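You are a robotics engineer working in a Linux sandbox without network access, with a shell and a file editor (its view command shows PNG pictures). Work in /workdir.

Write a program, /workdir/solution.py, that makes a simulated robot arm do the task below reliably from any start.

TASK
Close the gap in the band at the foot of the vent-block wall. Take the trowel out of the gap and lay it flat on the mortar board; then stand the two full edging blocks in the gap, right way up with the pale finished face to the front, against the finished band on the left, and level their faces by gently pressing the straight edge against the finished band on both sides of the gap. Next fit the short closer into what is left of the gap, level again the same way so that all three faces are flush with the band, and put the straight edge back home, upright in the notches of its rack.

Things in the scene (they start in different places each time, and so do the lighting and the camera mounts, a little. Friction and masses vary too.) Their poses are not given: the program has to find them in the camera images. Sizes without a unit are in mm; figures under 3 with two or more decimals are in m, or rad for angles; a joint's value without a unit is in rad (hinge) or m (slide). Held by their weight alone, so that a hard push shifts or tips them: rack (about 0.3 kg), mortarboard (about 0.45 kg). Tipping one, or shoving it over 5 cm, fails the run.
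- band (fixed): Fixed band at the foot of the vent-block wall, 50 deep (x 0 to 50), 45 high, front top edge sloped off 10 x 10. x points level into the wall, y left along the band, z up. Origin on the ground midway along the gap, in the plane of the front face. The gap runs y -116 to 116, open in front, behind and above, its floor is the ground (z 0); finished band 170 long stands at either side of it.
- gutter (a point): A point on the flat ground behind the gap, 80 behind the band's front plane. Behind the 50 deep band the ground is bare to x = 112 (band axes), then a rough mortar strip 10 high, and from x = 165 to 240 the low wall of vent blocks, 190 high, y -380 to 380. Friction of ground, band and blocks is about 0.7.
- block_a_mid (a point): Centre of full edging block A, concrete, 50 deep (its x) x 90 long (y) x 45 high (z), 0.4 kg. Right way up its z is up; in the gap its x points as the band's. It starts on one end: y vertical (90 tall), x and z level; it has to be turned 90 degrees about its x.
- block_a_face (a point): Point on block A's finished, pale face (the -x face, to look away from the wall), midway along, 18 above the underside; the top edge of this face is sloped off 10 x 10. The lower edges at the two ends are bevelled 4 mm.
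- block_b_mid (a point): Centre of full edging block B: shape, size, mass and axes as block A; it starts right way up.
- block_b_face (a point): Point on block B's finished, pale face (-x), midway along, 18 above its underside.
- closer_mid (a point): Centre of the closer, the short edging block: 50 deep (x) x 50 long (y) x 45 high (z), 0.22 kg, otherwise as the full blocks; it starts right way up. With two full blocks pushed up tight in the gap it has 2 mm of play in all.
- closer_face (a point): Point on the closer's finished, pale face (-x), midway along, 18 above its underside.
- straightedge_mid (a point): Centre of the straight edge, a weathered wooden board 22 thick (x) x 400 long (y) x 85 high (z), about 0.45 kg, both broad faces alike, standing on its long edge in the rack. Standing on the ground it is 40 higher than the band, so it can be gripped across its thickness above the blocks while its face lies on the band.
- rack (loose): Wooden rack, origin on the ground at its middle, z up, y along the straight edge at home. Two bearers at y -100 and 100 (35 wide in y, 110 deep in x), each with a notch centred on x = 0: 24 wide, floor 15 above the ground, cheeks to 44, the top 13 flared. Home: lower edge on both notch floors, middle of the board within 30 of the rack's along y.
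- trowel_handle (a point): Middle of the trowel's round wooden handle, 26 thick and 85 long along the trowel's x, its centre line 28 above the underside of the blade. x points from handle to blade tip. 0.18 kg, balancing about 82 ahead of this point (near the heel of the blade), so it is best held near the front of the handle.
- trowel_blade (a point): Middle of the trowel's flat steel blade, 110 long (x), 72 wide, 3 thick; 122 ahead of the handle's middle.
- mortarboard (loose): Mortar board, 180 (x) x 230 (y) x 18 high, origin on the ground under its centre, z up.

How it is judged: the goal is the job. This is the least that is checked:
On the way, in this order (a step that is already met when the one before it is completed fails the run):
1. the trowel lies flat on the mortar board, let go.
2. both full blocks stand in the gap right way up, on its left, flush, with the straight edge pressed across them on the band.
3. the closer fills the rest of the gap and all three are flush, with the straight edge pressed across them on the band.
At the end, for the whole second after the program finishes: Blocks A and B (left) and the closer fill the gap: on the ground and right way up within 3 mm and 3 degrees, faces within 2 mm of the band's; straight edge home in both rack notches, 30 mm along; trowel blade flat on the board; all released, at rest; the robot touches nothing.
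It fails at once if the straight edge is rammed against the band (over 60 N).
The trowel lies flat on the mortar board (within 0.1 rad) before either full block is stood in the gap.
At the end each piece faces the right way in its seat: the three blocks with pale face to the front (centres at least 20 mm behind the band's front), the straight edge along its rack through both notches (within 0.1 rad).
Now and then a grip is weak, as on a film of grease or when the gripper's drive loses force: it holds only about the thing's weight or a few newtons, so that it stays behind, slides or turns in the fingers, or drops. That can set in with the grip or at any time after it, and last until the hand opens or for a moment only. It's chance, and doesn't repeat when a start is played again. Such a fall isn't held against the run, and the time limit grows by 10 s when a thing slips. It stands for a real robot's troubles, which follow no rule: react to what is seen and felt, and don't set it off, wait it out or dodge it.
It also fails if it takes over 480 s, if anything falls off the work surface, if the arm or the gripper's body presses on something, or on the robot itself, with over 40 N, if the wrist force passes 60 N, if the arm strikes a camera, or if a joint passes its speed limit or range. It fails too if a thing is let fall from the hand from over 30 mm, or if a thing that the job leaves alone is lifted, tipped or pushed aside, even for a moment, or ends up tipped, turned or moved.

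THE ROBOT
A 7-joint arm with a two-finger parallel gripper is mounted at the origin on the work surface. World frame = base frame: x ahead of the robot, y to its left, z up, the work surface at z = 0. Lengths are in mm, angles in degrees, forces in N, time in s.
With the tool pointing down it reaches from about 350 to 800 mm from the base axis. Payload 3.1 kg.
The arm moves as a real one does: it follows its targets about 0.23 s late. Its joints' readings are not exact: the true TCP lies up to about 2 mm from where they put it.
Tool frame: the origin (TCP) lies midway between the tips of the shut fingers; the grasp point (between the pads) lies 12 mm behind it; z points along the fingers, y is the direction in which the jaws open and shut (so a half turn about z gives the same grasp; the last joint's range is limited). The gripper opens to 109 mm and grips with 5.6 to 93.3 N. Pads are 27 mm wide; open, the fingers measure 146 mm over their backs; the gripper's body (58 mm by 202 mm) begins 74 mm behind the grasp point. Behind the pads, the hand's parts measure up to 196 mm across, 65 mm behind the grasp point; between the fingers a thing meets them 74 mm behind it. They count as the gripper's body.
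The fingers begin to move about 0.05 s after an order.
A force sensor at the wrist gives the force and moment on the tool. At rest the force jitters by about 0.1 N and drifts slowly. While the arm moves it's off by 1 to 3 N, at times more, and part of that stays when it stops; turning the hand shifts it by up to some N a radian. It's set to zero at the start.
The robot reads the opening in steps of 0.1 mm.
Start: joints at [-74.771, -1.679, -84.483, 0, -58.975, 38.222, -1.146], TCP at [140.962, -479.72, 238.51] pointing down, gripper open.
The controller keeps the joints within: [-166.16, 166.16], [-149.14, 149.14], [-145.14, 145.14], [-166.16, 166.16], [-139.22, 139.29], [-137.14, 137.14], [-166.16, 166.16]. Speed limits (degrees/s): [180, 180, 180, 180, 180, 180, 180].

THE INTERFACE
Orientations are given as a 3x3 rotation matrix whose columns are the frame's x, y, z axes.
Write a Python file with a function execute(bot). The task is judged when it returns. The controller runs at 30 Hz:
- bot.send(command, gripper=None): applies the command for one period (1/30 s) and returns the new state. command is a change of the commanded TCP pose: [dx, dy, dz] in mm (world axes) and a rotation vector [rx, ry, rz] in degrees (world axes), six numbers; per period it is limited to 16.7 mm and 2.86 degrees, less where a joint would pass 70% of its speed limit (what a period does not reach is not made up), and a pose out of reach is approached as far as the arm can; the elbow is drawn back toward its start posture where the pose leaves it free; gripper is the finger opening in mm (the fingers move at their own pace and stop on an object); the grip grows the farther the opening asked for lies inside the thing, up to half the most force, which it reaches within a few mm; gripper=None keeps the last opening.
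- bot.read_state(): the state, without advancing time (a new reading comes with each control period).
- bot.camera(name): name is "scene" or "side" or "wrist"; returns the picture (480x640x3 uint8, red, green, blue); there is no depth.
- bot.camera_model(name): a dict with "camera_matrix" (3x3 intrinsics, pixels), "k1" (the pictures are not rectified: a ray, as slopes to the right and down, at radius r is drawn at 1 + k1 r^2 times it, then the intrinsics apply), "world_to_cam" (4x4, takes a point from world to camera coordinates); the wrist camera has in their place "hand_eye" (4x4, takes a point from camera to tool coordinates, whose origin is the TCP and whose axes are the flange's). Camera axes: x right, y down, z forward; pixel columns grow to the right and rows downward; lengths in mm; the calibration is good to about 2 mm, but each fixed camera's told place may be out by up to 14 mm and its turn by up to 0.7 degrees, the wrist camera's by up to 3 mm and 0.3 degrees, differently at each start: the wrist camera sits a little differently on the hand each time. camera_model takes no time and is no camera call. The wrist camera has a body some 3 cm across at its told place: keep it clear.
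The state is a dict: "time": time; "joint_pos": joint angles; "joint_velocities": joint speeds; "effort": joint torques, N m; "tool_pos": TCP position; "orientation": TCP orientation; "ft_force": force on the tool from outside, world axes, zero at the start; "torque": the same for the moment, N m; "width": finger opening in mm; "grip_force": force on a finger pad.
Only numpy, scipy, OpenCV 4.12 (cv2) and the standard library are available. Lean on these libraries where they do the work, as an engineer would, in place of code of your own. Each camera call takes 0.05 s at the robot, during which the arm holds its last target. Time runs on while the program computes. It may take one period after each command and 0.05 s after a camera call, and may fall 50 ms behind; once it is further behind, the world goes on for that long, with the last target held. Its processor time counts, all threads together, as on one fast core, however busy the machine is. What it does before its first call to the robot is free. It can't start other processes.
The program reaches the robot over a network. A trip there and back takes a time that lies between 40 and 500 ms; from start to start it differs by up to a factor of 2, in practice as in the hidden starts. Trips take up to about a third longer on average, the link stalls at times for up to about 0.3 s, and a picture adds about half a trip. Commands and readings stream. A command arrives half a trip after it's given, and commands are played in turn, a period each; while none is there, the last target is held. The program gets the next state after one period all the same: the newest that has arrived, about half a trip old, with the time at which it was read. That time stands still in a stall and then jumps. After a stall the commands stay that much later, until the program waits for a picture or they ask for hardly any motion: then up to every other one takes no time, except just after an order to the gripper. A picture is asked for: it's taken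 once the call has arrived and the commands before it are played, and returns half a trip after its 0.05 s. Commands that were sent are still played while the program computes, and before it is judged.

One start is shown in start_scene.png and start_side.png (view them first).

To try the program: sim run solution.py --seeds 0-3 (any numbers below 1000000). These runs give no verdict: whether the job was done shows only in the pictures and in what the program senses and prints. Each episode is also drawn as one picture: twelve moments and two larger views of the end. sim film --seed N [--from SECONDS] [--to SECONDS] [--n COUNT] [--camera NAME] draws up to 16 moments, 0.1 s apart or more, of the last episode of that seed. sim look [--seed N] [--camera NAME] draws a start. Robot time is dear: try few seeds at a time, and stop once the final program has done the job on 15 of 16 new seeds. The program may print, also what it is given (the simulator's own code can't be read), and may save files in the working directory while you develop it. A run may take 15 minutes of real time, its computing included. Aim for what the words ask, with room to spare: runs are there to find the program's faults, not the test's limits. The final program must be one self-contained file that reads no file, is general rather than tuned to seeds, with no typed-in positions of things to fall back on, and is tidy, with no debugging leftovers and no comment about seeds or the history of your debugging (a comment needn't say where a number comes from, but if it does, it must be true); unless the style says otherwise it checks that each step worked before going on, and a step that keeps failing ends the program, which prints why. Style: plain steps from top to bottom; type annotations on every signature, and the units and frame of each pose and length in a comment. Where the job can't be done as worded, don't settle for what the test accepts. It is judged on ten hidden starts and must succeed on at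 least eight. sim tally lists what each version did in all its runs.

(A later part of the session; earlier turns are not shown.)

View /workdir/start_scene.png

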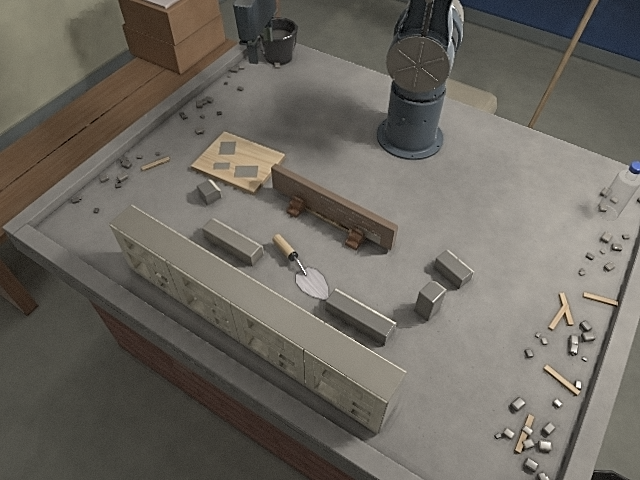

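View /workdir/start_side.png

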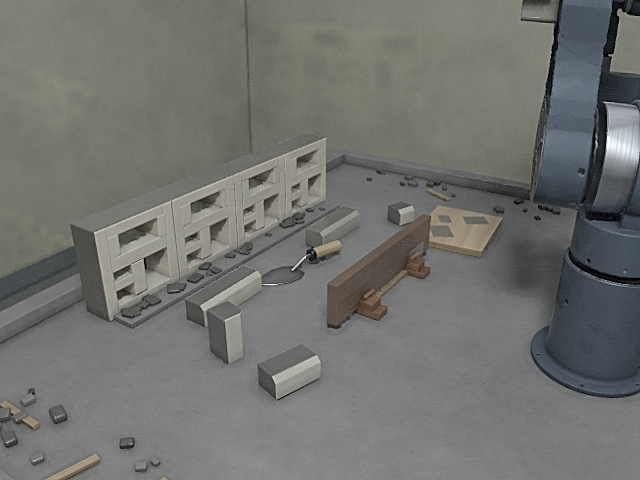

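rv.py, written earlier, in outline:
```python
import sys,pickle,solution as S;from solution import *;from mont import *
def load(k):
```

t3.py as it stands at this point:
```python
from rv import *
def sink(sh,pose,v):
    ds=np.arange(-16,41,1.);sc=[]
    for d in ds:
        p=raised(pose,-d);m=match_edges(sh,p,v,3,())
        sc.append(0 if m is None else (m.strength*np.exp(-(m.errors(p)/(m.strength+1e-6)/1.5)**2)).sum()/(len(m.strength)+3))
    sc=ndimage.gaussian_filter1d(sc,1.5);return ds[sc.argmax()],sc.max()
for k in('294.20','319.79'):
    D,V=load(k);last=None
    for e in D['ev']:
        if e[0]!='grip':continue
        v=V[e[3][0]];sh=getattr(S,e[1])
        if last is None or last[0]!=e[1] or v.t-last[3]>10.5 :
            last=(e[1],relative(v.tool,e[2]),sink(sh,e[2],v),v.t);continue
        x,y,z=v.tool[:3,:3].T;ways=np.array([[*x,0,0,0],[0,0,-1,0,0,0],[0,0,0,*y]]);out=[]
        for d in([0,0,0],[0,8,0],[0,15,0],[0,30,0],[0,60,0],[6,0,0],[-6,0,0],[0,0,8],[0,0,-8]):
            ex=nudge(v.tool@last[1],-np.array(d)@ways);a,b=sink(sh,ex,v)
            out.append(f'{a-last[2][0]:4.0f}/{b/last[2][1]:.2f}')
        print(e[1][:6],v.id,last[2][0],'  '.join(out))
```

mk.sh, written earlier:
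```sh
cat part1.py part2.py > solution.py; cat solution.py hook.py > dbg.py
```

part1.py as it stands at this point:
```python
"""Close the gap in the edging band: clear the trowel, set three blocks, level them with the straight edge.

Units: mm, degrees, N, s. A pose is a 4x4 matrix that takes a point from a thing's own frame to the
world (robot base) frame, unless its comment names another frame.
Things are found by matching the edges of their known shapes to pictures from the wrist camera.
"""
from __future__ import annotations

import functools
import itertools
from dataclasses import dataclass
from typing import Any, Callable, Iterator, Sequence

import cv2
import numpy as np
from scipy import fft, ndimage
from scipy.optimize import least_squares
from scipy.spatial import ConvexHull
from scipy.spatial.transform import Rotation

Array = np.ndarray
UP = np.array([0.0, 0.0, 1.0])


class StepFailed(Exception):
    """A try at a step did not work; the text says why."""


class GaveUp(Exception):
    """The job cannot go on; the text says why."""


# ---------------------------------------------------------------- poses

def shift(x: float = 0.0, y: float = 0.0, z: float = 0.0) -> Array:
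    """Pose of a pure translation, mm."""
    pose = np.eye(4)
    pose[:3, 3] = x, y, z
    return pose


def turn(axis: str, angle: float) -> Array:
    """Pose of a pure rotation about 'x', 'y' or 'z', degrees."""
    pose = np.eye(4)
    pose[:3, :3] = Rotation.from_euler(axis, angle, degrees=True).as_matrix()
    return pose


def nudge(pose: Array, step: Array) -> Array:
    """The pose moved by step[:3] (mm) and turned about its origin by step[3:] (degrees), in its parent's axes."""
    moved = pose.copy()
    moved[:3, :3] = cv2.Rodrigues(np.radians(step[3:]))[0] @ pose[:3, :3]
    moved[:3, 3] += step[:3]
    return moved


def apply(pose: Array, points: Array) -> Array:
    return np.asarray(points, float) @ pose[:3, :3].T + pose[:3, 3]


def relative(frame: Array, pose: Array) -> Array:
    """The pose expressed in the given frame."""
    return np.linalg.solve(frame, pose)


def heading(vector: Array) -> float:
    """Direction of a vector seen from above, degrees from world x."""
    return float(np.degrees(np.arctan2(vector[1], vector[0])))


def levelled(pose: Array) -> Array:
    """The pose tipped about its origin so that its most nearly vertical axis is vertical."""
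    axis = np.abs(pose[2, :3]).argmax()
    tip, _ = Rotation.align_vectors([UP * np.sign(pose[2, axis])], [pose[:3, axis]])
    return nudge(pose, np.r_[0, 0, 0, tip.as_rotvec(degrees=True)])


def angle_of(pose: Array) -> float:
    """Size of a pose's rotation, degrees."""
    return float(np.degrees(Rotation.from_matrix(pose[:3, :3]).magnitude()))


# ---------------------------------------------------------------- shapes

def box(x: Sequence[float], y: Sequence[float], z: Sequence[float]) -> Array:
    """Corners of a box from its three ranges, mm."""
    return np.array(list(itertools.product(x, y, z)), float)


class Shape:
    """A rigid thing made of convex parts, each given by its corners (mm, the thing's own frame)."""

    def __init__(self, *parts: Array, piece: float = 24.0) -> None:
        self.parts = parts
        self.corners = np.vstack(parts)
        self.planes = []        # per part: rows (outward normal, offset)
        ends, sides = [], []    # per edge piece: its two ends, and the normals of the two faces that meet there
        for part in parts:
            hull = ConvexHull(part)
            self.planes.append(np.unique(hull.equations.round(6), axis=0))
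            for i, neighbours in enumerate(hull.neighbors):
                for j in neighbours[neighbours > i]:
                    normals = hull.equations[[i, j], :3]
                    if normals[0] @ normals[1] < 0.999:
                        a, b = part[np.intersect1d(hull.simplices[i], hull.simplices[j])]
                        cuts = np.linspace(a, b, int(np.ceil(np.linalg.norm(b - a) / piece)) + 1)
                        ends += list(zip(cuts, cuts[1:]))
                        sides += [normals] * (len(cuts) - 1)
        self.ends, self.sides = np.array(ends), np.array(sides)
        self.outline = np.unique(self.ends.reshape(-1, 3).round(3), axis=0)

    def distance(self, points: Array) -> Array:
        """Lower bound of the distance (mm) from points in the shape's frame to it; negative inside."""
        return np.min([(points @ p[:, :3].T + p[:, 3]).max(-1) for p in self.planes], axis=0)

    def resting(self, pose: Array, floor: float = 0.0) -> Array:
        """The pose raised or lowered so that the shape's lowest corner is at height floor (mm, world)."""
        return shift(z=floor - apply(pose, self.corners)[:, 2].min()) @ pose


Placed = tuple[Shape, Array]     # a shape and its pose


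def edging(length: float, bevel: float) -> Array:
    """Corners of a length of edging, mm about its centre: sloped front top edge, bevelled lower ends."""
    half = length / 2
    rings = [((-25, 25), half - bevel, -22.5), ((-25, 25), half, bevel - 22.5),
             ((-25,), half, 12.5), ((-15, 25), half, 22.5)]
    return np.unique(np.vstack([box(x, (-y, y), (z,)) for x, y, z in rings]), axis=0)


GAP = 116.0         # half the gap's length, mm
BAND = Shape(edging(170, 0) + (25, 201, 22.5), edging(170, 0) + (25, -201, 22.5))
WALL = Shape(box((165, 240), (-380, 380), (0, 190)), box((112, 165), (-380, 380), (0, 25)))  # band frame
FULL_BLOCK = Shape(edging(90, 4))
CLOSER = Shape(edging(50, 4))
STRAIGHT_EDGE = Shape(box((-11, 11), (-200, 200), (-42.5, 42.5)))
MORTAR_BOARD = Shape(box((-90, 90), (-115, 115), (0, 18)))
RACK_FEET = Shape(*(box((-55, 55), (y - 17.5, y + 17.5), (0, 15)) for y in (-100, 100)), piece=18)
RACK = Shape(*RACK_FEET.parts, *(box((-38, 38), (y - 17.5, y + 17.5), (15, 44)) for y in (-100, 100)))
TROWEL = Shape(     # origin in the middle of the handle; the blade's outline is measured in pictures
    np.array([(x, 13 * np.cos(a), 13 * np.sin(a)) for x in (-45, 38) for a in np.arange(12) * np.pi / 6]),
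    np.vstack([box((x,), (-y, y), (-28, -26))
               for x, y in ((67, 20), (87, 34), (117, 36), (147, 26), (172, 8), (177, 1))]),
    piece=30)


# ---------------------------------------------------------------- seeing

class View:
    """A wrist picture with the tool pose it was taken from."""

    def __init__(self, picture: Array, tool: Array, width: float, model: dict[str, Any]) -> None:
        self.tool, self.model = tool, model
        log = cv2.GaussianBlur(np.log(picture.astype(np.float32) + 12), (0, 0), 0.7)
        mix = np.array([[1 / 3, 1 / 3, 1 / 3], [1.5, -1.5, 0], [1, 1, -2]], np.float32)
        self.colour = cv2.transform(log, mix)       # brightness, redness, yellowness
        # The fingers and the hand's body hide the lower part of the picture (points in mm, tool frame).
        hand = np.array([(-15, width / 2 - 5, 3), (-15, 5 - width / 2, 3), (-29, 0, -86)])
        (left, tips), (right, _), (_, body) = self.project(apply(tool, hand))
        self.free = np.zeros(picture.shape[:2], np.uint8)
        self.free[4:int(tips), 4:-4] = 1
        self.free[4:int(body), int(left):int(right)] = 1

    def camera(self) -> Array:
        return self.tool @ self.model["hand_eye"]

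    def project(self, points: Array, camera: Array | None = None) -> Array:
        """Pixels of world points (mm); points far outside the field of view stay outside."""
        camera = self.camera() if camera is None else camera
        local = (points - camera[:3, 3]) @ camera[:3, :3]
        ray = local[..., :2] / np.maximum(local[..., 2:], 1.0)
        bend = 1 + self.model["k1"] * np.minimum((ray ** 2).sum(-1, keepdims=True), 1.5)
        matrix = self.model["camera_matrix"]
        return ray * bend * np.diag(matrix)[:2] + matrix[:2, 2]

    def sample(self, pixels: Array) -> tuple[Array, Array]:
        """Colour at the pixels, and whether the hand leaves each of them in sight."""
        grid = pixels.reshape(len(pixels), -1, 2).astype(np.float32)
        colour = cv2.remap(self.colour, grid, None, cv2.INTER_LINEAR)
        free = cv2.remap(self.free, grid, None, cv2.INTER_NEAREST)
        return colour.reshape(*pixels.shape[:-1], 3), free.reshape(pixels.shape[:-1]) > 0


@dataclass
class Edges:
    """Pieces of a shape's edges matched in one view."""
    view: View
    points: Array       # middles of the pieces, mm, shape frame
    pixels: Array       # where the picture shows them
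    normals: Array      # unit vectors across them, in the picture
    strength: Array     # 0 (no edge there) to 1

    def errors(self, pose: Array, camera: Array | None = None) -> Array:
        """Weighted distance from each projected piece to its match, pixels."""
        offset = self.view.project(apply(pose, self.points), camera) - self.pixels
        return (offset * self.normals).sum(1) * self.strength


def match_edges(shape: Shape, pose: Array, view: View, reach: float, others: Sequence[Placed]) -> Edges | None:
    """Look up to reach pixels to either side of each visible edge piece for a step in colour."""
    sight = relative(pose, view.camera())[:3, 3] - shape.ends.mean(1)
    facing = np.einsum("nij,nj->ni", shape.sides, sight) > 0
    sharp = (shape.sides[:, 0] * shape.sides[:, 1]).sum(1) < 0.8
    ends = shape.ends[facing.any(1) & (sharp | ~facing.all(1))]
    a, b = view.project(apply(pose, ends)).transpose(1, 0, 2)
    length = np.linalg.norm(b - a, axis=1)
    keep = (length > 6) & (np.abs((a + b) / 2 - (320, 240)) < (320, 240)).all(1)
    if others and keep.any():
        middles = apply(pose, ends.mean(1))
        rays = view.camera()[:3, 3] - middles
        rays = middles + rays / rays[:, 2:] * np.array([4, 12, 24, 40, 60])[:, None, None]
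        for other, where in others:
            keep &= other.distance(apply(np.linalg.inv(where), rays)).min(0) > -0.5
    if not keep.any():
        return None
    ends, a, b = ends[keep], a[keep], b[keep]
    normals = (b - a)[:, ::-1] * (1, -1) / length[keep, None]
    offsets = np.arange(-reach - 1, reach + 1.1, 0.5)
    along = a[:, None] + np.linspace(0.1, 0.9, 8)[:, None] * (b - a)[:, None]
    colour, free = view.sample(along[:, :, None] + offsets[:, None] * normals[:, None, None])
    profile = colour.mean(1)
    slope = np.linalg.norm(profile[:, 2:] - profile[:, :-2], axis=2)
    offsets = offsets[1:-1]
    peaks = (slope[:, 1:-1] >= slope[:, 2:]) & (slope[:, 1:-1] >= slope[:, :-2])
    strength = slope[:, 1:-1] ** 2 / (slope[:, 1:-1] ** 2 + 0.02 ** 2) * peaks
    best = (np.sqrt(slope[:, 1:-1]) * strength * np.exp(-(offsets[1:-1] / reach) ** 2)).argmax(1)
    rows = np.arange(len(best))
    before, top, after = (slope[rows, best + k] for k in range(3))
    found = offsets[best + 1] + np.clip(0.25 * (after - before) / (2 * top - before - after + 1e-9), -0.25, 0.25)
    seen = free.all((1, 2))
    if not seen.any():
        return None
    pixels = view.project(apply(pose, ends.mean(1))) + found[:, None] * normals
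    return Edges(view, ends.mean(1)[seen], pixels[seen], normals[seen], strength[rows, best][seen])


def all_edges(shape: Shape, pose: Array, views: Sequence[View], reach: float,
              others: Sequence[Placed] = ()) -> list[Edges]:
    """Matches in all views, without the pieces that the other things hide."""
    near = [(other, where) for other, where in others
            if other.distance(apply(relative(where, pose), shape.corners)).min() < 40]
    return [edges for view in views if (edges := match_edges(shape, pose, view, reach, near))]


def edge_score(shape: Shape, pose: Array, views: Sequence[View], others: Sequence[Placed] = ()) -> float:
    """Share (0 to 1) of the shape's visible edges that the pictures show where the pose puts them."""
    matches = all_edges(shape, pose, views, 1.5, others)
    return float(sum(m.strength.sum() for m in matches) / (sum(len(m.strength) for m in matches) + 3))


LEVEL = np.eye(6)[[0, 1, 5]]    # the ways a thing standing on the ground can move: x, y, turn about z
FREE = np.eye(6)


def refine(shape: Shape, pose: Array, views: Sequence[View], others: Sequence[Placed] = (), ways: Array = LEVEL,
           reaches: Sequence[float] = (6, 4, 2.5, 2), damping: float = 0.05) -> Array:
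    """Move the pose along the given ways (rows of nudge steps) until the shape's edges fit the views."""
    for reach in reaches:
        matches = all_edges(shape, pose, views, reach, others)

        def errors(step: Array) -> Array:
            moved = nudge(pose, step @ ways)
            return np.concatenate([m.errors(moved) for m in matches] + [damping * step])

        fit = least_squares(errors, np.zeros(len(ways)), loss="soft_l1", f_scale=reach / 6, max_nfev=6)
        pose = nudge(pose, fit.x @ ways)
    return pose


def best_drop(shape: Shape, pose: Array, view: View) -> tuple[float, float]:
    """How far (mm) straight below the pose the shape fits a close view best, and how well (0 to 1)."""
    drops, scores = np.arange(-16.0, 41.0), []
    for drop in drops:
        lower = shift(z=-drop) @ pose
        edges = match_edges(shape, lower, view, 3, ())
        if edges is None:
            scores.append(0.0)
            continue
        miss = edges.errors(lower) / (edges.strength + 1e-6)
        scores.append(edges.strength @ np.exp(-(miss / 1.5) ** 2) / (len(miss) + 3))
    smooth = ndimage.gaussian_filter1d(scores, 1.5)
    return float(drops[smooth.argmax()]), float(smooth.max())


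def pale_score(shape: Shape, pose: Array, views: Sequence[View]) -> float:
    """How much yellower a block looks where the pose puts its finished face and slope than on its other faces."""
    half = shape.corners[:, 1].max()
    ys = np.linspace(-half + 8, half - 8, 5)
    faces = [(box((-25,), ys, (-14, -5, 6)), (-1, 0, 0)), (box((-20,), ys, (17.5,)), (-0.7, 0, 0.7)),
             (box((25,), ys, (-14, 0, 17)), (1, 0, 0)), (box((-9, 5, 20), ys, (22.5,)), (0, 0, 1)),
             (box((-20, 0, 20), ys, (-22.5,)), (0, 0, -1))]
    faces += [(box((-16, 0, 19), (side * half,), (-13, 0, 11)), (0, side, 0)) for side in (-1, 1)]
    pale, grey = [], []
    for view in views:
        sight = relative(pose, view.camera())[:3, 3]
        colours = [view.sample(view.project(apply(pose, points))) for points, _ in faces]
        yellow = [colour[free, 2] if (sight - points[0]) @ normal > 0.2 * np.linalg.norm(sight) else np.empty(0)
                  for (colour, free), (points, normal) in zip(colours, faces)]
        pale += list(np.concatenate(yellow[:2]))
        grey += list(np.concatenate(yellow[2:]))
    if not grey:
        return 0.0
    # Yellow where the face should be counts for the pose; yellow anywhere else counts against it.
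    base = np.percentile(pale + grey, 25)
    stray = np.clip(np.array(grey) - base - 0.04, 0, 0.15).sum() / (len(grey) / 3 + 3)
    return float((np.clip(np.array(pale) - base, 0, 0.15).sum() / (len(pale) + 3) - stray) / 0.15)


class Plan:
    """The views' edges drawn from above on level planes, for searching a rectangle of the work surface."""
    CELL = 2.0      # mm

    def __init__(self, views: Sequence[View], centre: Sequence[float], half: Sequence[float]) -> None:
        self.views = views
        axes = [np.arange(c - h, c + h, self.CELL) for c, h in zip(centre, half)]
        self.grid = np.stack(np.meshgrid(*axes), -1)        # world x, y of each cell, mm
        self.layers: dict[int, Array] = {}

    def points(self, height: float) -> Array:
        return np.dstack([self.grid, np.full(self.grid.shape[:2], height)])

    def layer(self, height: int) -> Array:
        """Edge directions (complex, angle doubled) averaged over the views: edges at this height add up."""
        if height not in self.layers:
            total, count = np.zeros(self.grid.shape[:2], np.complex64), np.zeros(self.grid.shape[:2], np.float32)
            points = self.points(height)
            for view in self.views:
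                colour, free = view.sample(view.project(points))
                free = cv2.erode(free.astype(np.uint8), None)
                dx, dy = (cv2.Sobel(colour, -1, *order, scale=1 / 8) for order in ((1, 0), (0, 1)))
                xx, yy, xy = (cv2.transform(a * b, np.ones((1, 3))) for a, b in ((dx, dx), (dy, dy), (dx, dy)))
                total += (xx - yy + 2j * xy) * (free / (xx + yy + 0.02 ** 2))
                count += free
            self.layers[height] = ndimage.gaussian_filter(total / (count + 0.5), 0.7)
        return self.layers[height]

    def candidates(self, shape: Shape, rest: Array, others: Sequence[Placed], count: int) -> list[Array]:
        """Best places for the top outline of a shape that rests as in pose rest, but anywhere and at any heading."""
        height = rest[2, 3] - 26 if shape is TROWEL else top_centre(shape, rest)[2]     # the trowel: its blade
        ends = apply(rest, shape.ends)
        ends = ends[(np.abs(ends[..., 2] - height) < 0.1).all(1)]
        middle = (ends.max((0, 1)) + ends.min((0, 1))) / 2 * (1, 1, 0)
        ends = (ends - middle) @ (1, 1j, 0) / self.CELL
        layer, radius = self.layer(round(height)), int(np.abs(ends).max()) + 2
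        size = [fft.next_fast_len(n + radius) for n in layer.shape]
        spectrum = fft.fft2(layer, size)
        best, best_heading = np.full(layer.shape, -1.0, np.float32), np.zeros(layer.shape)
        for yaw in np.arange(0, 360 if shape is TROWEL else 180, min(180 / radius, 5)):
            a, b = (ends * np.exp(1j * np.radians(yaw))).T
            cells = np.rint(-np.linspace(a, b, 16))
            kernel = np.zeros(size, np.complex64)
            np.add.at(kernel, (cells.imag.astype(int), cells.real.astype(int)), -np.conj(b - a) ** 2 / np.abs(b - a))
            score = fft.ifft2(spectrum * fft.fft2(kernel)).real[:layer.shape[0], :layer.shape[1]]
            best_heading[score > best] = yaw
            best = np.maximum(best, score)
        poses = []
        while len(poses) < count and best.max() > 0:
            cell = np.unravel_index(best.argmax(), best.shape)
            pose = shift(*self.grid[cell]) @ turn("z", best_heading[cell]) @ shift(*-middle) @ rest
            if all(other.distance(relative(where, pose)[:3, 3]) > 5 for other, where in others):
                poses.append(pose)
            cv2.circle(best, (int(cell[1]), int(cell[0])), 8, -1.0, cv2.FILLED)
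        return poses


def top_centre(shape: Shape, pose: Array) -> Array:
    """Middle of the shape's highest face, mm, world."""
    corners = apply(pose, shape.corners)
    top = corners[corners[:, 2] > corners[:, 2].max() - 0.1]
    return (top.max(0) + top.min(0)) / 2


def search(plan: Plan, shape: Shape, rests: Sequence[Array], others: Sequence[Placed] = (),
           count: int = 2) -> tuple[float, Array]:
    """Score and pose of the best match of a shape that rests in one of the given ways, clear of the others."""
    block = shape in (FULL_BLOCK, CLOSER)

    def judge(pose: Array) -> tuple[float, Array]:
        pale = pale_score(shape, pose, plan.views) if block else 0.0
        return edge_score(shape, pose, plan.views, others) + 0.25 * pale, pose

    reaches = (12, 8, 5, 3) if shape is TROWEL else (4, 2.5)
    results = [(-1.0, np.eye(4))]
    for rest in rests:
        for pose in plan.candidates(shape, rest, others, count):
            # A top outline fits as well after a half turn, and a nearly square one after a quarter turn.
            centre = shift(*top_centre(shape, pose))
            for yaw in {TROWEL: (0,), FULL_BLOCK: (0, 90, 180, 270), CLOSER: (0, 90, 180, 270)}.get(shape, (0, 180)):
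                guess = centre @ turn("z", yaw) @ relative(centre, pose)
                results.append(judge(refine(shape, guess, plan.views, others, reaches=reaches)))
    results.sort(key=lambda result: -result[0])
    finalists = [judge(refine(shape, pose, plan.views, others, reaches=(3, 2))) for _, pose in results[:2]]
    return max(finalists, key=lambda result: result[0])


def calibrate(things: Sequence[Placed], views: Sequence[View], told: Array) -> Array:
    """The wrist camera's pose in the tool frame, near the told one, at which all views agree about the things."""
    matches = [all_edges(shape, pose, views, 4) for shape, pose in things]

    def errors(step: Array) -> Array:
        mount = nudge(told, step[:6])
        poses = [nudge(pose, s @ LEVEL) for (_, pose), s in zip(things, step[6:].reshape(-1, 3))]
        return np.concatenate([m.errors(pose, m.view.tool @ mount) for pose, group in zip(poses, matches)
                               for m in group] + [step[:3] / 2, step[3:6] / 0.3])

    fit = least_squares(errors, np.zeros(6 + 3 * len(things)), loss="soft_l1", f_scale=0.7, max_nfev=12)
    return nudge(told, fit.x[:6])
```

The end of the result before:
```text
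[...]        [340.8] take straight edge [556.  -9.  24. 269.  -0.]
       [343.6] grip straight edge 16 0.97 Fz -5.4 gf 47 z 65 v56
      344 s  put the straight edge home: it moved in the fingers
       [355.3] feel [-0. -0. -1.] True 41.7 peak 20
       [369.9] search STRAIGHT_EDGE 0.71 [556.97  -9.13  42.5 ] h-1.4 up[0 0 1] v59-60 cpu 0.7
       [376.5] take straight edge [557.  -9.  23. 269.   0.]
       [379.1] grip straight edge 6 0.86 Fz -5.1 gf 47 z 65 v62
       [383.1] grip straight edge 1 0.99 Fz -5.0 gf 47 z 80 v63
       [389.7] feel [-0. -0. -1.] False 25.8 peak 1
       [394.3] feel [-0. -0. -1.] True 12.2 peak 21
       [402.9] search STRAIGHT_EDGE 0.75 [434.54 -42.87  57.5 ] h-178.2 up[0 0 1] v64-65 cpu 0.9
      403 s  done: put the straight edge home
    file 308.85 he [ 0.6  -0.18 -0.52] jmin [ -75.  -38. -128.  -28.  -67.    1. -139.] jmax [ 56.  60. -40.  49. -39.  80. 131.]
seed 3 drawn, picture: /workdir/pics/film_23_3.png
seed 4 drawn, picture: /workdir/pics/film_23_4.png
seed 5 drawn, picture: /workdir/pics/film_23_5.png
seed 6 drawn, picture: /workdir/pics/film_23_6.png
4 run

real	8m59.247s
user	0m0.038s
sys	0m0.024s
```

```bash
cd /workdir; python3 - <<'E'
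from rv import *
I=[]
def add(k,ids):
    D,V=load(k)
    for i in ids:
        I.append(draw(V[i],[(getattr(S,e[1]),e[2]) for e in D['ev'] if e[0] in('grip','search') and i in e[3]]))
    return D
add('281.38',[25,26,27]);add('350.57',[19,20,23,24,21,22]);D=add('308.85',[55,56,62])
mont(I,c=3)
L=D['log'];f=np.linalg.norm(L[:,9:12],axis=1);j=f.argmax()
for r in L[j-40:j+30:4]: print(r[0].round(1),r[1:6],r[6:9],r[9:12],r[15:17])
for k in('308.85','350.57','281.38'):
    L=load(k)[0]['log'];t=L[:,0];q=L[:,17:];v=np.abs(q[4:]-q[:-4])/np.maximum(t[4:]-t[:-4],.1)[:,None]
    i=np.where(v.max(1)>100)[0]
    for j in i[::6]:print(k,t[j].round(1),v[j].round(),L[j,1:6].round(),q[j].round())
E
```

View /workdir/m.png

```text
87.6 [568.16 345.91  18.21 115.38   0.  ] [567.73 345.7   14.05] [-1.03 -0.46  1.07] [49.85 44.14]
87.8 [568.16 345.91  28.79 115.38   0.  ] [567.74 345.69  14.05] [-1.18 -0.39  1.26] [49.85 44.14]
87.9 [568.16 345.91  32.5  115.38   0.  ] [567.72 345.71  14.05] [-1.17 -0.48  1.26] [49.85 44.14]
88.0 [568.16 345.91  32.5  115.38   0.  ] [567.73 345.71  14.05] [-1.18 -0.53  1.36] [49.85 44.14]
88.1 [568.16 345.91  32.5  115.38   0.  ] [567.73 345.7   14.05] [-1.3  -0.45  1.29] [49.85 44.14]
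88.3 [568.16 345.91  32.5  115.38   0.  ] [567.72 345.76  14.17] [ 0.71  1.01 -4.61] [49.85 44.13]
88.4 [568.16 345.91  32.5  115.38   0.  ] [566.27 344.9   21.17] [-1.41 -0.47 -4.31] [49.72 44.13]
88.6 [568.16 345.91  32.5  115.38   0.  ] [569.91 347.03  31.11] [ 0.43  0.23 -2.03] [49.35 44.12]
88.7 [568.16 345.91  32.5  115.38   0.  ] [570.22 347.17  35.92] [-2.23 -1.38 29.  ] [45.26 44.97]
88.8 [568.16 345.91  32.5  115.38   0.  ] [574.68 349.77  40.24] [ 2.21  3.12 26.92] [41.17 27.47]
88.9 [568.16 345.91  32.5  115.38   0.  ] [574.61 349.83  41.93] [-4.59 -2.4  38.52] [38.56 20.61]
89.1 [568.16 345.91  32.5  115.38   0.  ] [574.38 349.78  42.14] [-5.36 -1.97 37.6 ] [38.07 20.48]
89.2 [568.16 345.91  32.5  115.38   0.  ] [574.4  349.77  42.15] [-5.41 -2.   37.54] [38.07 20.52]
89.4 [568.16 345.91  32.5  115.38   0.  ] [574.38 349.77  42.13] [-5.41 -1.87 37.59] [38.07 20.53]
89.5 [568.16 345.91  32.5  115.38   0.  ] [574.38 349.77  42.13] [-5.47 -1.92 37.69] [38.07 20.53]
89.6 [568.16 345.91  32.5  115.38   0.  ] [574.38 349.77  42.13] [-5.55 -1.78 37.62] [38.07 20.53]
89.8 [568.16 345.91  32.5  115.38   0.  ] [574.39 349.77  42.14] [-5.48 -2.02 37.7 ] [38.07 20.53]
89.9 [568.16 345.91  32.5  115.38   0.  ] [574.38 349.78  42.14] [-5.4  -1.74 37.53] [38.07 20.53]
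308.85 141.7 [ 35.  34.  27.  36.   4.  29. 103.] [434. 285. 185. 240. -38.] [  48.  -25. -116.  -15.  -58.   11.   38.]
308.85 141.9 [ 55.  20.  17.  61.   3.  13. 122.] [436. 283. 185. 249. -40.] [  37.  -34. -123.   -4.  -59.    3.    9.]
308.85 142.1 [ 60.   7.  12.  66.   1.   5. 125.] [438. 281. 185. 256. -42.] [  29.  -37. -125.    5.  -60.    1.   -9.]
308.85 142.3 [ 53.  13.   2.  55.   4.  25. 112.] [439. 280. 185. 262. -43.] [  14.  -38. -128.   21.  -60.    4.  -40.]
350.57 138.4 [ 18. 101. 100.  19.  21.  75.  14.] [442. 349. 174. 243.  35.] [ 39.   3. -87.  -3. -58.  39. -25.]
350.57 138.6 [ 11. 100. 105.  17.  29.  87.   4.] [442. 349. 159. 243.  35.] [ 43.  26. -64.  -7. -53.  56. -22.]
350.57 150.2 [ 42.  11.  34.  80.  11.   6. 122.] [433. 360.  42. 186. -50.] [  51.  -12. -125.  -21.  -43.    2.   43.]
350.57 150.4 [ 39.   7.  22.  79.  12.  18. 120.] [433. 362.  41. 184. -54.] [  59.  -14. -132.  -38.  -41.    2.   69.]
350.57 165.2 [ 74.  23.  60.  83.   6.  15. 105.] [419. 351. 195. 184.  -3.] [  76.  -20. -120.  -41.  -63.    9.   82.]
350.57 185.8 [ 57.  33.  63.  94.   2.  31. 115.] [434. 360.  65. 183. -54.] [  52.    0. -109.  -19.  -45.   15.   58.]
350.57 186.1 [ 43.   4.  35.  79.   2.   6. 103.] [435. 360.  66. 183. -55.] [  68.   -6. -125.  -46.  -44.    9.   92.]
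350.57 201.4 [ 83.  33.  66.  86.   4.  27. 109.] [424. 315. 193. 183.   0.] [  69.  -19. -116.  -34.  -63.   10.   73.]
350.57 222.6 [ 55.  21.  57.  95.   5.  26. 118.] [438. 361.  41. 182. -55.] [  54.    1. -111.  -22.  -44.   14.   63.]
350.57 222.8 [ 46.   5.  39.  89.   4.   1. 115.] [438. 361.  41. 182. -55.] [  64.   -2. -121.  -41.  -43.   10.   87.]
350.57 237.5 [ 76.  31.  66.  85.   6.  25. 104.] [425. 350. 195. 182.   0.] [  72.  -17. -115.  -36.  -62.   11.   78.]
281.38 107.5 [ 25.  21.  24.  52.   0.  17. 102.] [556. 262. 185. 228. -39.] [  22.  -14. -109.   -3.  -48.    8.    7.]
281.38 107.7 [ 32.  11.  17.  62.   0.   4. 110.] [550. 272. 185. 235. -41.] [  18.  -18. -113.    6.  -48.    5.  -10.]
```

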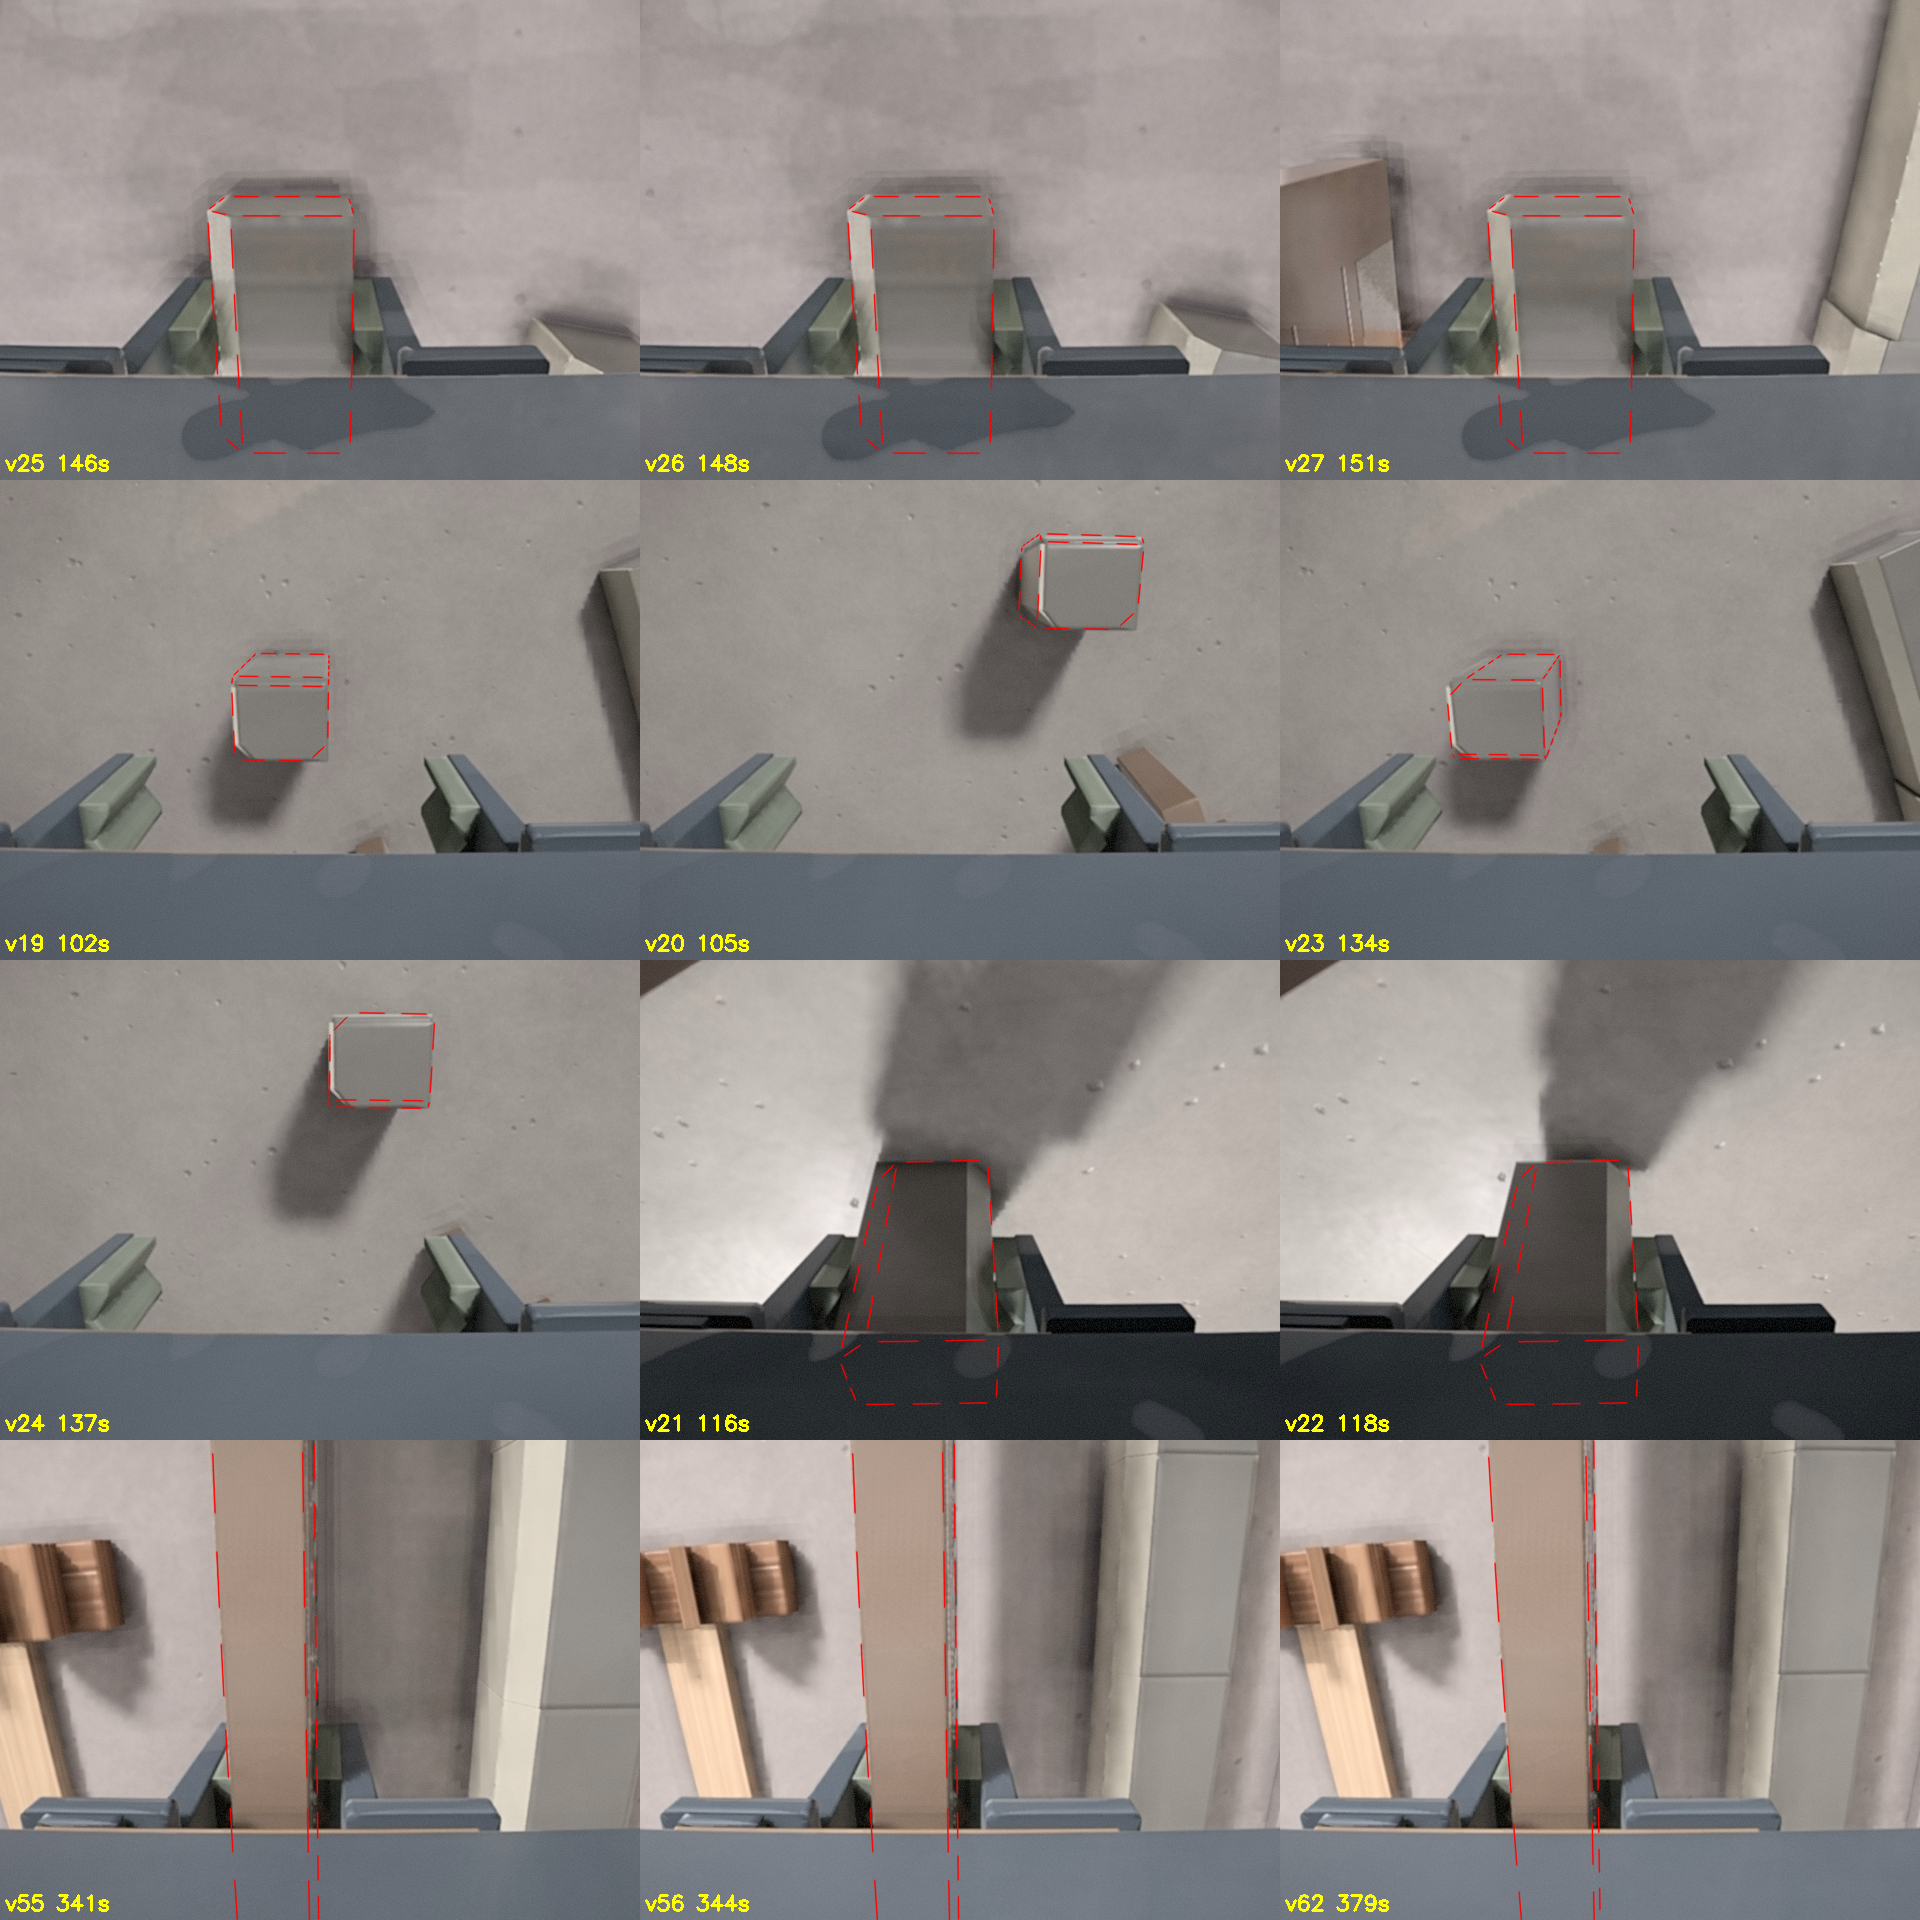

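```bash
cd /workdir; python3 - <<'E'
s=open('part1.py').read()
def rep(a,b):
    global s
    assert s.count(a)==1,(a,s.count(a)); s=s.replace(a,b)
a=s.index("def match_edges");b=s.index("def all_edges")
s=s[:a]+'''def visible_pieces(shape: Shape, pose: Array, view: View, others: Sequence[Placed] = ()) -> Array:
    """Ends (mm, shape frame) of the edge pieces that should show in the view and are not hidden by the others."""
    sight = relative(pose, view.camera())[:3, 3] - shape.ends.mean(1)
    facing = np.einsum("nij,nj->ni", shape.sides, sight) > 0
    sharp = (shape.sides[:, 0] * shape.sides[:, 1]).sum(1) < 0.8
    ends = shape.ends[facing.any(1) & (sharp | ~facing.all(1))]
    a, b = view.project(apply(pose, ends)).transpose(1, 0, 2)
    keep = (np.linalg.norm(b - a, axis=1) > 6) & (np.abs((a + b) / 2 - (320, 240)) < (320, 240)).all(1)
    if others and keep.any():
        middles = apply(pose, ends.mean(1))
        rays = view.camera()[:3, 3] - middles
        rays = middles + rays / rays[:, 2:] * np.array([4, 12, 24, 40, 60])[:, None, None]
        for other, where in others:
            keep &= other.distance(apply(np.linalg.inv(where), rays)).min(0) > -0.5
    return ends[keep]


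def cross_sections(ends: Array, view: View, reach: float) -> tuple[Array, Array, Array]:
    """For edge pieces (mm, world): the colour's slope across each, every half pixel within reach pixels;
    the direction across it in the picture; and whether the hand leaves it in sight."""
    a, b = view.project(ends).transpose(1, 0, 2)
    normals = (b - a)[:, ::-1] * (1, -1) / (np.linalg.norm(b - a, axis=1, keepdims=True) + 1e-9)
    offsets = np.arange(-reach - 0.5, reach + 0.6, 0.5)
    along = a[:, None] + np.linspace(0.1, 0.9, 8)[:, None] * (b - a)[:, None]
    colour, free = view.sample(along[:, :, None] + offsets[:, None] * normals[:, None, None])
    profile = colour.mean(1)
    return np.linalg.norm(profile[:, 2:] - profile[:, :-2], axis=2), normals, free.all((1, 2))


def match_edges(shape: Shape, pose: Array, view: View, reach: float, others: Sequence[Placed]) -> Edges | None:
    """Look up to reach pixels to either side of each visible edge piece for a step in colour."""
    ends = visible_pieces(shape, pose, view, others)
    if not len(ends):
        return None
    slope, normals, seen = cross_sections(apply(pose, ends), view, reach + 0.5)
    if not seen.any():
        return None
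    offsets, inner = np.arange(-reach, reach + 0.1, 0.5), slope[:, 1:-1]
    strength = inner ** 2 / (inner ** 2 + 0.02 ** 2) * (inner >= slope[:, 2:]) * (inner >= slope[:, :-2])
    best = (np.sqrt(inner) * strength * np.exp(-(offsets / reach) ** 2)).argmax(1)
    rows = np.arange(len(best))
    before, top, after = (slope[rows, best + k] for k in range(3))
    found = offsets[best] + np.clip(0.25 * (after - before) / (2 * top - before - after + 1e-9), -0.25, 0.25)
    pixels = view.project(apply(pose, ends.mean(1))) + found[:, None] * normals
    return Edges(view, ends.mean(1)[seen], pixels[seen], normals[seen], strength[rows, best][seen])


'''+s[b:]
a=s.index("def best_drop");b=s.index("def pale_score")
s=s[:a]+'''def slippage(shape: Shape, grip: Array, first: View, now: View) -> tuple[float, float]:
    """How far (mm) a thing held at grip (its pose in the tool frame) has sunk since the first view,
    and how alike its edges look in the two views (a correlation) once that is allowed for."""
    ends = apply(grip, visible_pieces(shape, first.tool @ grip, first))

    def pattern(view: View, drop: float) -> tuple[Array, Array]:
        slope, _, seen = cross_sections(apply(view.tool, ends) - drop * UP, view, 7)
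        edges = slope / (slope + 0.03)
        return edges - edges.mean(1, keepdims=True), seen

    before, seen = pattern(first, 0)
    drops, likeness = np.arange(-10.0, 41.0), []
    for drop in drops:
        after = pattern(now, drop)[0]
        likeness.append(np.corrcoef(before[seen].ravel(), after[seen].ravel())[0, 1])
    return float(drops[np.argmax(likeness)]), float(np.max(likeness))


'''+s[b:]
open('part1.py','w').write(s)
E
sh mk.sh
cat > t3.py <<'E'
from rv import *
import glob
for f in sorted(glob.glob('d/r_*')):
    k=f[4:-3]
    try:D,V=load(k)
    except Exception: continue
    L=D['log'];last=None;out=''
    for e in D['ev']:
        if e[0]!='grip':continue
        v=V[e[3][0]];sh=getattr(S,e[1])
        opened=last is None or np.ptp(L[(L[:,0]>last[0].t)&(L[:,0]<v.t),15])>3
        if opened: last=(v,relative(v.tool,e[2]));out+=f'\n{k} {e[1][:6]} v{v.id}:';continue
        d,c=slippage(sh,last[1],last[0],v)
        import copy;w=copy.copy(v);x=v.tool[:3,0];res=[]
        for st in(np.r_[0,0,70,0,0,0],np.r_[6*x,0,0,0],np.r_[0,0,0,8*v.tool[:3,1]]):
            # sample the present picture as if the thing had moved
            w=copy.copy(v);T=nudge(v.tool,st);w.tool=T;cam=v.camera();w.camera=lambda cam=cam:cam
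            res.append('%d/%.2f'%slippage(sh,last[1],last[0],w))
        out+=f'  {d:3.0f} {c:.2f} [{" ".join(res)}]'
    print(out)
E
python3 t3.py
cat > t5.py <<'E'
from rv import *
import glob
for f in sorted(glob.glob('d/r_*')):
    k=f[4:-3]
    try:D,V=load(k)
    except Exception: continue
    ev=[e for e in D['ev'] if e[0]=='search' and e[1] in('FULL_BLOCK','CLOSER')]
    for j,e in enumerate(ev):
        if abs(e[2][2,3]-45)>1: continue
        sh=FULL_BLOCK;vs=[V[i] for i in e[3]];r=[]
        for face in ON_END:
            for yaw in(0,90,180,270):
                g=shift(*e[2][:3,3])@turn('z',heading(e[2][:3,0])+yaw)@face
                p=refine(sh,g,vs,reaches=(7,4,3,2));r.append((edge_score(sh,p,vs),pale_score(sh,p,vs),round(heading(p[:3,0])),round(p[2,1])))
        r.sort(key=lambda a:-a[0]-.25*a[1]);print(k,len(vs),' | '.join('%.2f %.2f %d %d'%a for a in r[:4]))
E
python3 t5.py
```

```text

281.38 TROWEL v11:    0 0.96 [-6/0.26 -1/0.32 -1/0.31]    0 0.96 [-6/0.27 0/0.31 -10/0.32]    1 0.90 [-3/0.21 0/0.30 -10/0.34]
281.38 FULL_B v17:    0 0.88 [37/0.20 25/0.56 6/0.53]    0 0.79 [29/0.19 26/0.60 10/0.56]
281.38 FULL_B v20:    0 0.98 [15/0.25 -10/0.30 7/0.46]    0 0.64 [8/0.36 7/0.46 -4/0.48]
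281.38 FULL_B v25:    0 0.74 [40/0.27 0/0.30 11/0.30]    0 0.59 [-2/0.30 2/0.24 12/0.29]

294.20 TROWEL v11:    0 0.78 [18/0.19 0/0.29 0/0.36]    1 0.75 [25/0.28 14/0.26 4/0.34]
294.20 FULL_B v16:    0 0.79 [40/0.22 -10/0.43 11/0.52]    1 0.71 [40/0.19 -10/0.43 12/0.57]
294.20 FULL_B v19:    0 0.94 [33/0.19 -4/0.30 -1/0.56]    8 0.69 [15/0.25 15/0.45 -4/0.48]
294.20 FULL_B v24:    0 0.85 [36/0.27 -10/0.21 4/0.26]    1 0.68 [37/0.30 -10/0.05 1/0.34]
294.20 STRAIG v27:    1 0.80 [-4/0.30 0/0.82 -10/0.63]    0 0.85 [-4/0.36 0/0.85 -10/0.69]
294.20 STRAIG v30:    0 0.79 [30/0.13 0/0.76 -10/0.65]
294.20 CLOSER v37:    0 0.87 [31/0.66 19/0.31 0/0.85]    0 0.73 [31/0.64 40/0.10 0/0.72]
294.20 STRAIG v40:    0 0.82 [-10/0.10 0/0.78 -10/0.68]
294.20 STRAIG v47:    0 0.90 [-5/0.14 0/0.92 -9/0.65]    1 0.87 [-5/0.18 0/0.89 -9/0.65]

308.85 TROWEL v11:    0 0.74 [-5/0.21 33/0.28 -1/0.27]    1 0.78 [-5/0.17 36/0.32 0/0.26]    0 0.74 [-1/0.21 34/0.37 12/0.23]
308.85 FULL_B v17:
308.85 FULL_B v20:    0 0.81 [7/0.28 24/0.55 -2/0.45]    0 0.76 [7/0.32 24/0.55 11/0.50]    0 0.63 [7/0.32 24/0.48 11/0.40]
308.85 FULL_B v26:    0 0.99 [29/0.23 -10/0.40 7/0.57]    0 0.80 [16/0.35 7/0.68 -4/0.63]
308.85 FULL_B v31:    0 0.74 [10/0.28 36/0.28 -4/0.40]    0 0.80 [19/0.19 38/0.32 -4/0.42]
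308.85 STRAIG v34:    0 0.55 [-1/0.16 1/0.58 -10/0.40]    1 0.67 [2/0.17 1/0.66 -10/0.60]
308.85 STRAIG v37:    0 0.74 [34/0.10 0/0.76 -10/0.62]
308.85 CLOSER v44:    0 0.80 [37/0.34 19/0.41 1/0.61]    4 0.70 [34/0.40 23/0.37 6/0.52]    4 0.72 [34/0.38 23/0.39 5/0.60]
308.85 STRAIG v48:    0 0.85 [39/0.31 0/0.84 -10/0.76]
308.85 STRAIG v55:    0 0.86 [-4/0.09 -1/0.82 -9/0.77]
308.85 STRAIG v61:    0 0.75 [1/0.15 0/0.74 -10/0.64]    1 0.57 [9/0.15 1/0.61 -10/0.45]

319.79 TROWEL v11:    0 0.89 [-1/0.23 0/0.36 -9/0.34]    1 0.83 [17/0.23 1/0.34 -9/0.35]
319.79 FULL_B v16:    0 0.65 [25/0.12 40/0.18 28/0.24]    1 0.74 [-10/0.20 35/0.13 1/0.19]
319.79 FULL_B v19:    0 0.96 [16/0.27 -5/0.30 -1/0.45]    0 0.55 [12/0.25 7/0.29 -3/0.37]
319.79 FULL_B v24:    0 0.68 [33/0.25 34/0.17 -3/0.21]    1 0.61 [32/0.17 31/0.19 13/0.27]
319.79 STRAIG v27:    0 0.80 [-10/0.26 0/0.79 -10/0.64]    1 0.69 [-3/0.40 0/0.67 -10/0.57]
319.79 STRAIG v30:    0 0.74 [40/0.14 0/0.74 -9/0.68]
319.79 CLOSER v37:    0 0.71 [13/0.29 18/0.31 -10/0.59]    4 0.68 [13/0.30 24/0.33 8/0.63]
319.79 STRAIG v40:    1 0.84 [36/0.28 1/0.76 -10/0.72]
319.79 STRAIG v47:    0 0.93 [-7/0.27 0/0.90 -10/0.73]    0 0.88 [-10/0.23 0/0.84 -10/0.68]

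331.68 TROWEL v11:    0 0.93 [2/0.25 0/0.31 -2/0.35]    1 0.88 [-4/0.28 1/0.31 -2/0.41]    1 0.85 [-6/0.32 2/0.27 -1/0.28]
331.68 FULL_B v17:    0 0.72 [-4/0.15 0/0.15 11/0.31]    0 0.71 [15/0.09 -1/0.19 12/0.24]    0 0.68 [1/0.11 -10/0.24 12/0.32]
331.68 FULL_B v21:    0 0.97 [38/0.43 -9/0.38 -1/0.58]    2 0.58 [20/0.26 9/0.31 -3/0.54]
331.68 FULL_B v26:    0 0.74 [40/0.21 -1/0.23 11/0.40]    0 0.76 [40/0.17 -10/0.17 11/0.32]    0 0.71 [37/0.20 40/0.16 11/0.44]
331.68 STRAIG v30:    0 0.84 [-4/0.35 0/0.87 -8/0.67]    0 0.83 [-4/0.34 0/0.82 -9/0.67]
331.68 STRAIG v33:    0 0.78 [39/0.24 0/0.74 -10/0.66]
331.68 CLOSER v40:    0 0.60 [2/0.36 17/0.29 23/0.41]   10 0.53 [34/0.32 31/0.24 8/0.35]    2 0.45 [35/0.33 23/0.24 8/0.44]
331.68 STRAIG v44:    4 0.67 [40/0.27 4/0.64 -6/0.57]
331.68 STRAIG v56:    0 0.86 [-2/0.37 0/0.84 -9/0.75]    1 0.79 [-3/0.28 0/0.81 -8/0.70]

350.57 TROWEL v11:    0 0.74 [16/0.43 -6/0.34 -10/0.33]    0 0.72 [16/0.25 -6/0.39 -10/0.35]
350.57 FULL_B v16:    0 0.86 [29/0.16 0/0.39 12/0.27]    1 0.37 [8/0.24 37/0.30 11/0.23]
350.57 FULL_B v21:    2 0.64 [39/0.47 12/0.35 13/0.48]
350.57 FULL_B v25:    3 0.65 [-6/0.47 11/0.62 5/0.60]    1 0.45 [4/0.39 3/0.44 -1/0.42]
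350.57 FULL_B v30:    0 0.72 [2/0.42 11/0.50 -1/0.65]    0 0.65 [13/0.28 21/0.47 3/0.49]
350.57 FULL_B v35:   16 0.76 [25/0.50 11/0.55 6/0.67]    0 0.66 [-8/0.32 -8/0.50 -3/0.65]
350.57 FULL_B v40:    0 0.78 [-10/0.32 38/0.41 -4/0.28]   -1 0.64 [-10/0.25 37/0.27 -3/0.27]
350.57 STRAIG v43:    0 0.80 [-6/0.48 0/0.84 -9/0.80]    0 0.75 [-7/0.53 0/0.77 -10/0.74]
350.57 STRAIG v46:    0 0.72 [37/0.11 0/0.72 -10/0.62]
350.57 CLOSER v53:    0 0.84 [-5/0.41 20/0.20 2/0.66]    1 0.64 [23/0.44 22/0.13 4/0.57]
350.57 STRAIG v56:    0 0.72 [40/0.09 0/0.75 -10/0.62]
350.57 STRAIG v63:    1 0.94 [-9/0.44 0/0.91 -8/0.84]    1 0.85 [-7/0.19 1/0.84 -7/0.79]
281.38 11 0.75 0.50 -21 1 | 0.55 0.38 -22 -1 | 0.58 0.05 66 -1 | 0.52 -0.12 -108 -1
294.20 11 0.73 0.64 30 1 | 0.60 0.60 28 -1 | 0.64 -0.21 115 -1 | 0.64 -0.51 -152 -1
308.85 11 0.79 0.31 -1 1 | 0.61 0.27 87 -1 | 0.59 0.17 -180 1 | 0.58 0.17 180 -1
308.85 2 0.71 0.36 -1 1 | 0.48 0.33 87 -1 | 0.49 0.00 180 -1 | 0.49 0.00 1 -1
319.79 11 0.79 0.45 16 1 | 0.52 0.37 11 -1 | 0.65 -0.28 -165 -1 | 0.61 -0.24 -170 1
331.68 11 0.84 0.23 -10 1 | 0.63 0.18 170 -1 | 0.58 0.24 79 -1 | 0.65 -0.11 -10 -1
350.57 11 0.72 -0.02 -25 1 | 0.56 0.24 66 -1 | 0.58 0.04 157 1 | 0.59 -0.01 -24 -1
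350.57 2 0.65 0.00 -25 1 | 0.58 0.00 154 -1 | 0.56 0.00 -26 -1 | 0.51 0.00 154 1
350.57 2 0.57 0.00 -25 1 | 0.53 0.00 -27 -1 | 0.48 0.00 154 -1 | 0.47 0.01 156 1
350.57 2 0.68 0.00 -87 -1 | 0.52 0.01 92 1 | 0.50 0.00 -89 1 | 0.50 0.00 91 -1
```

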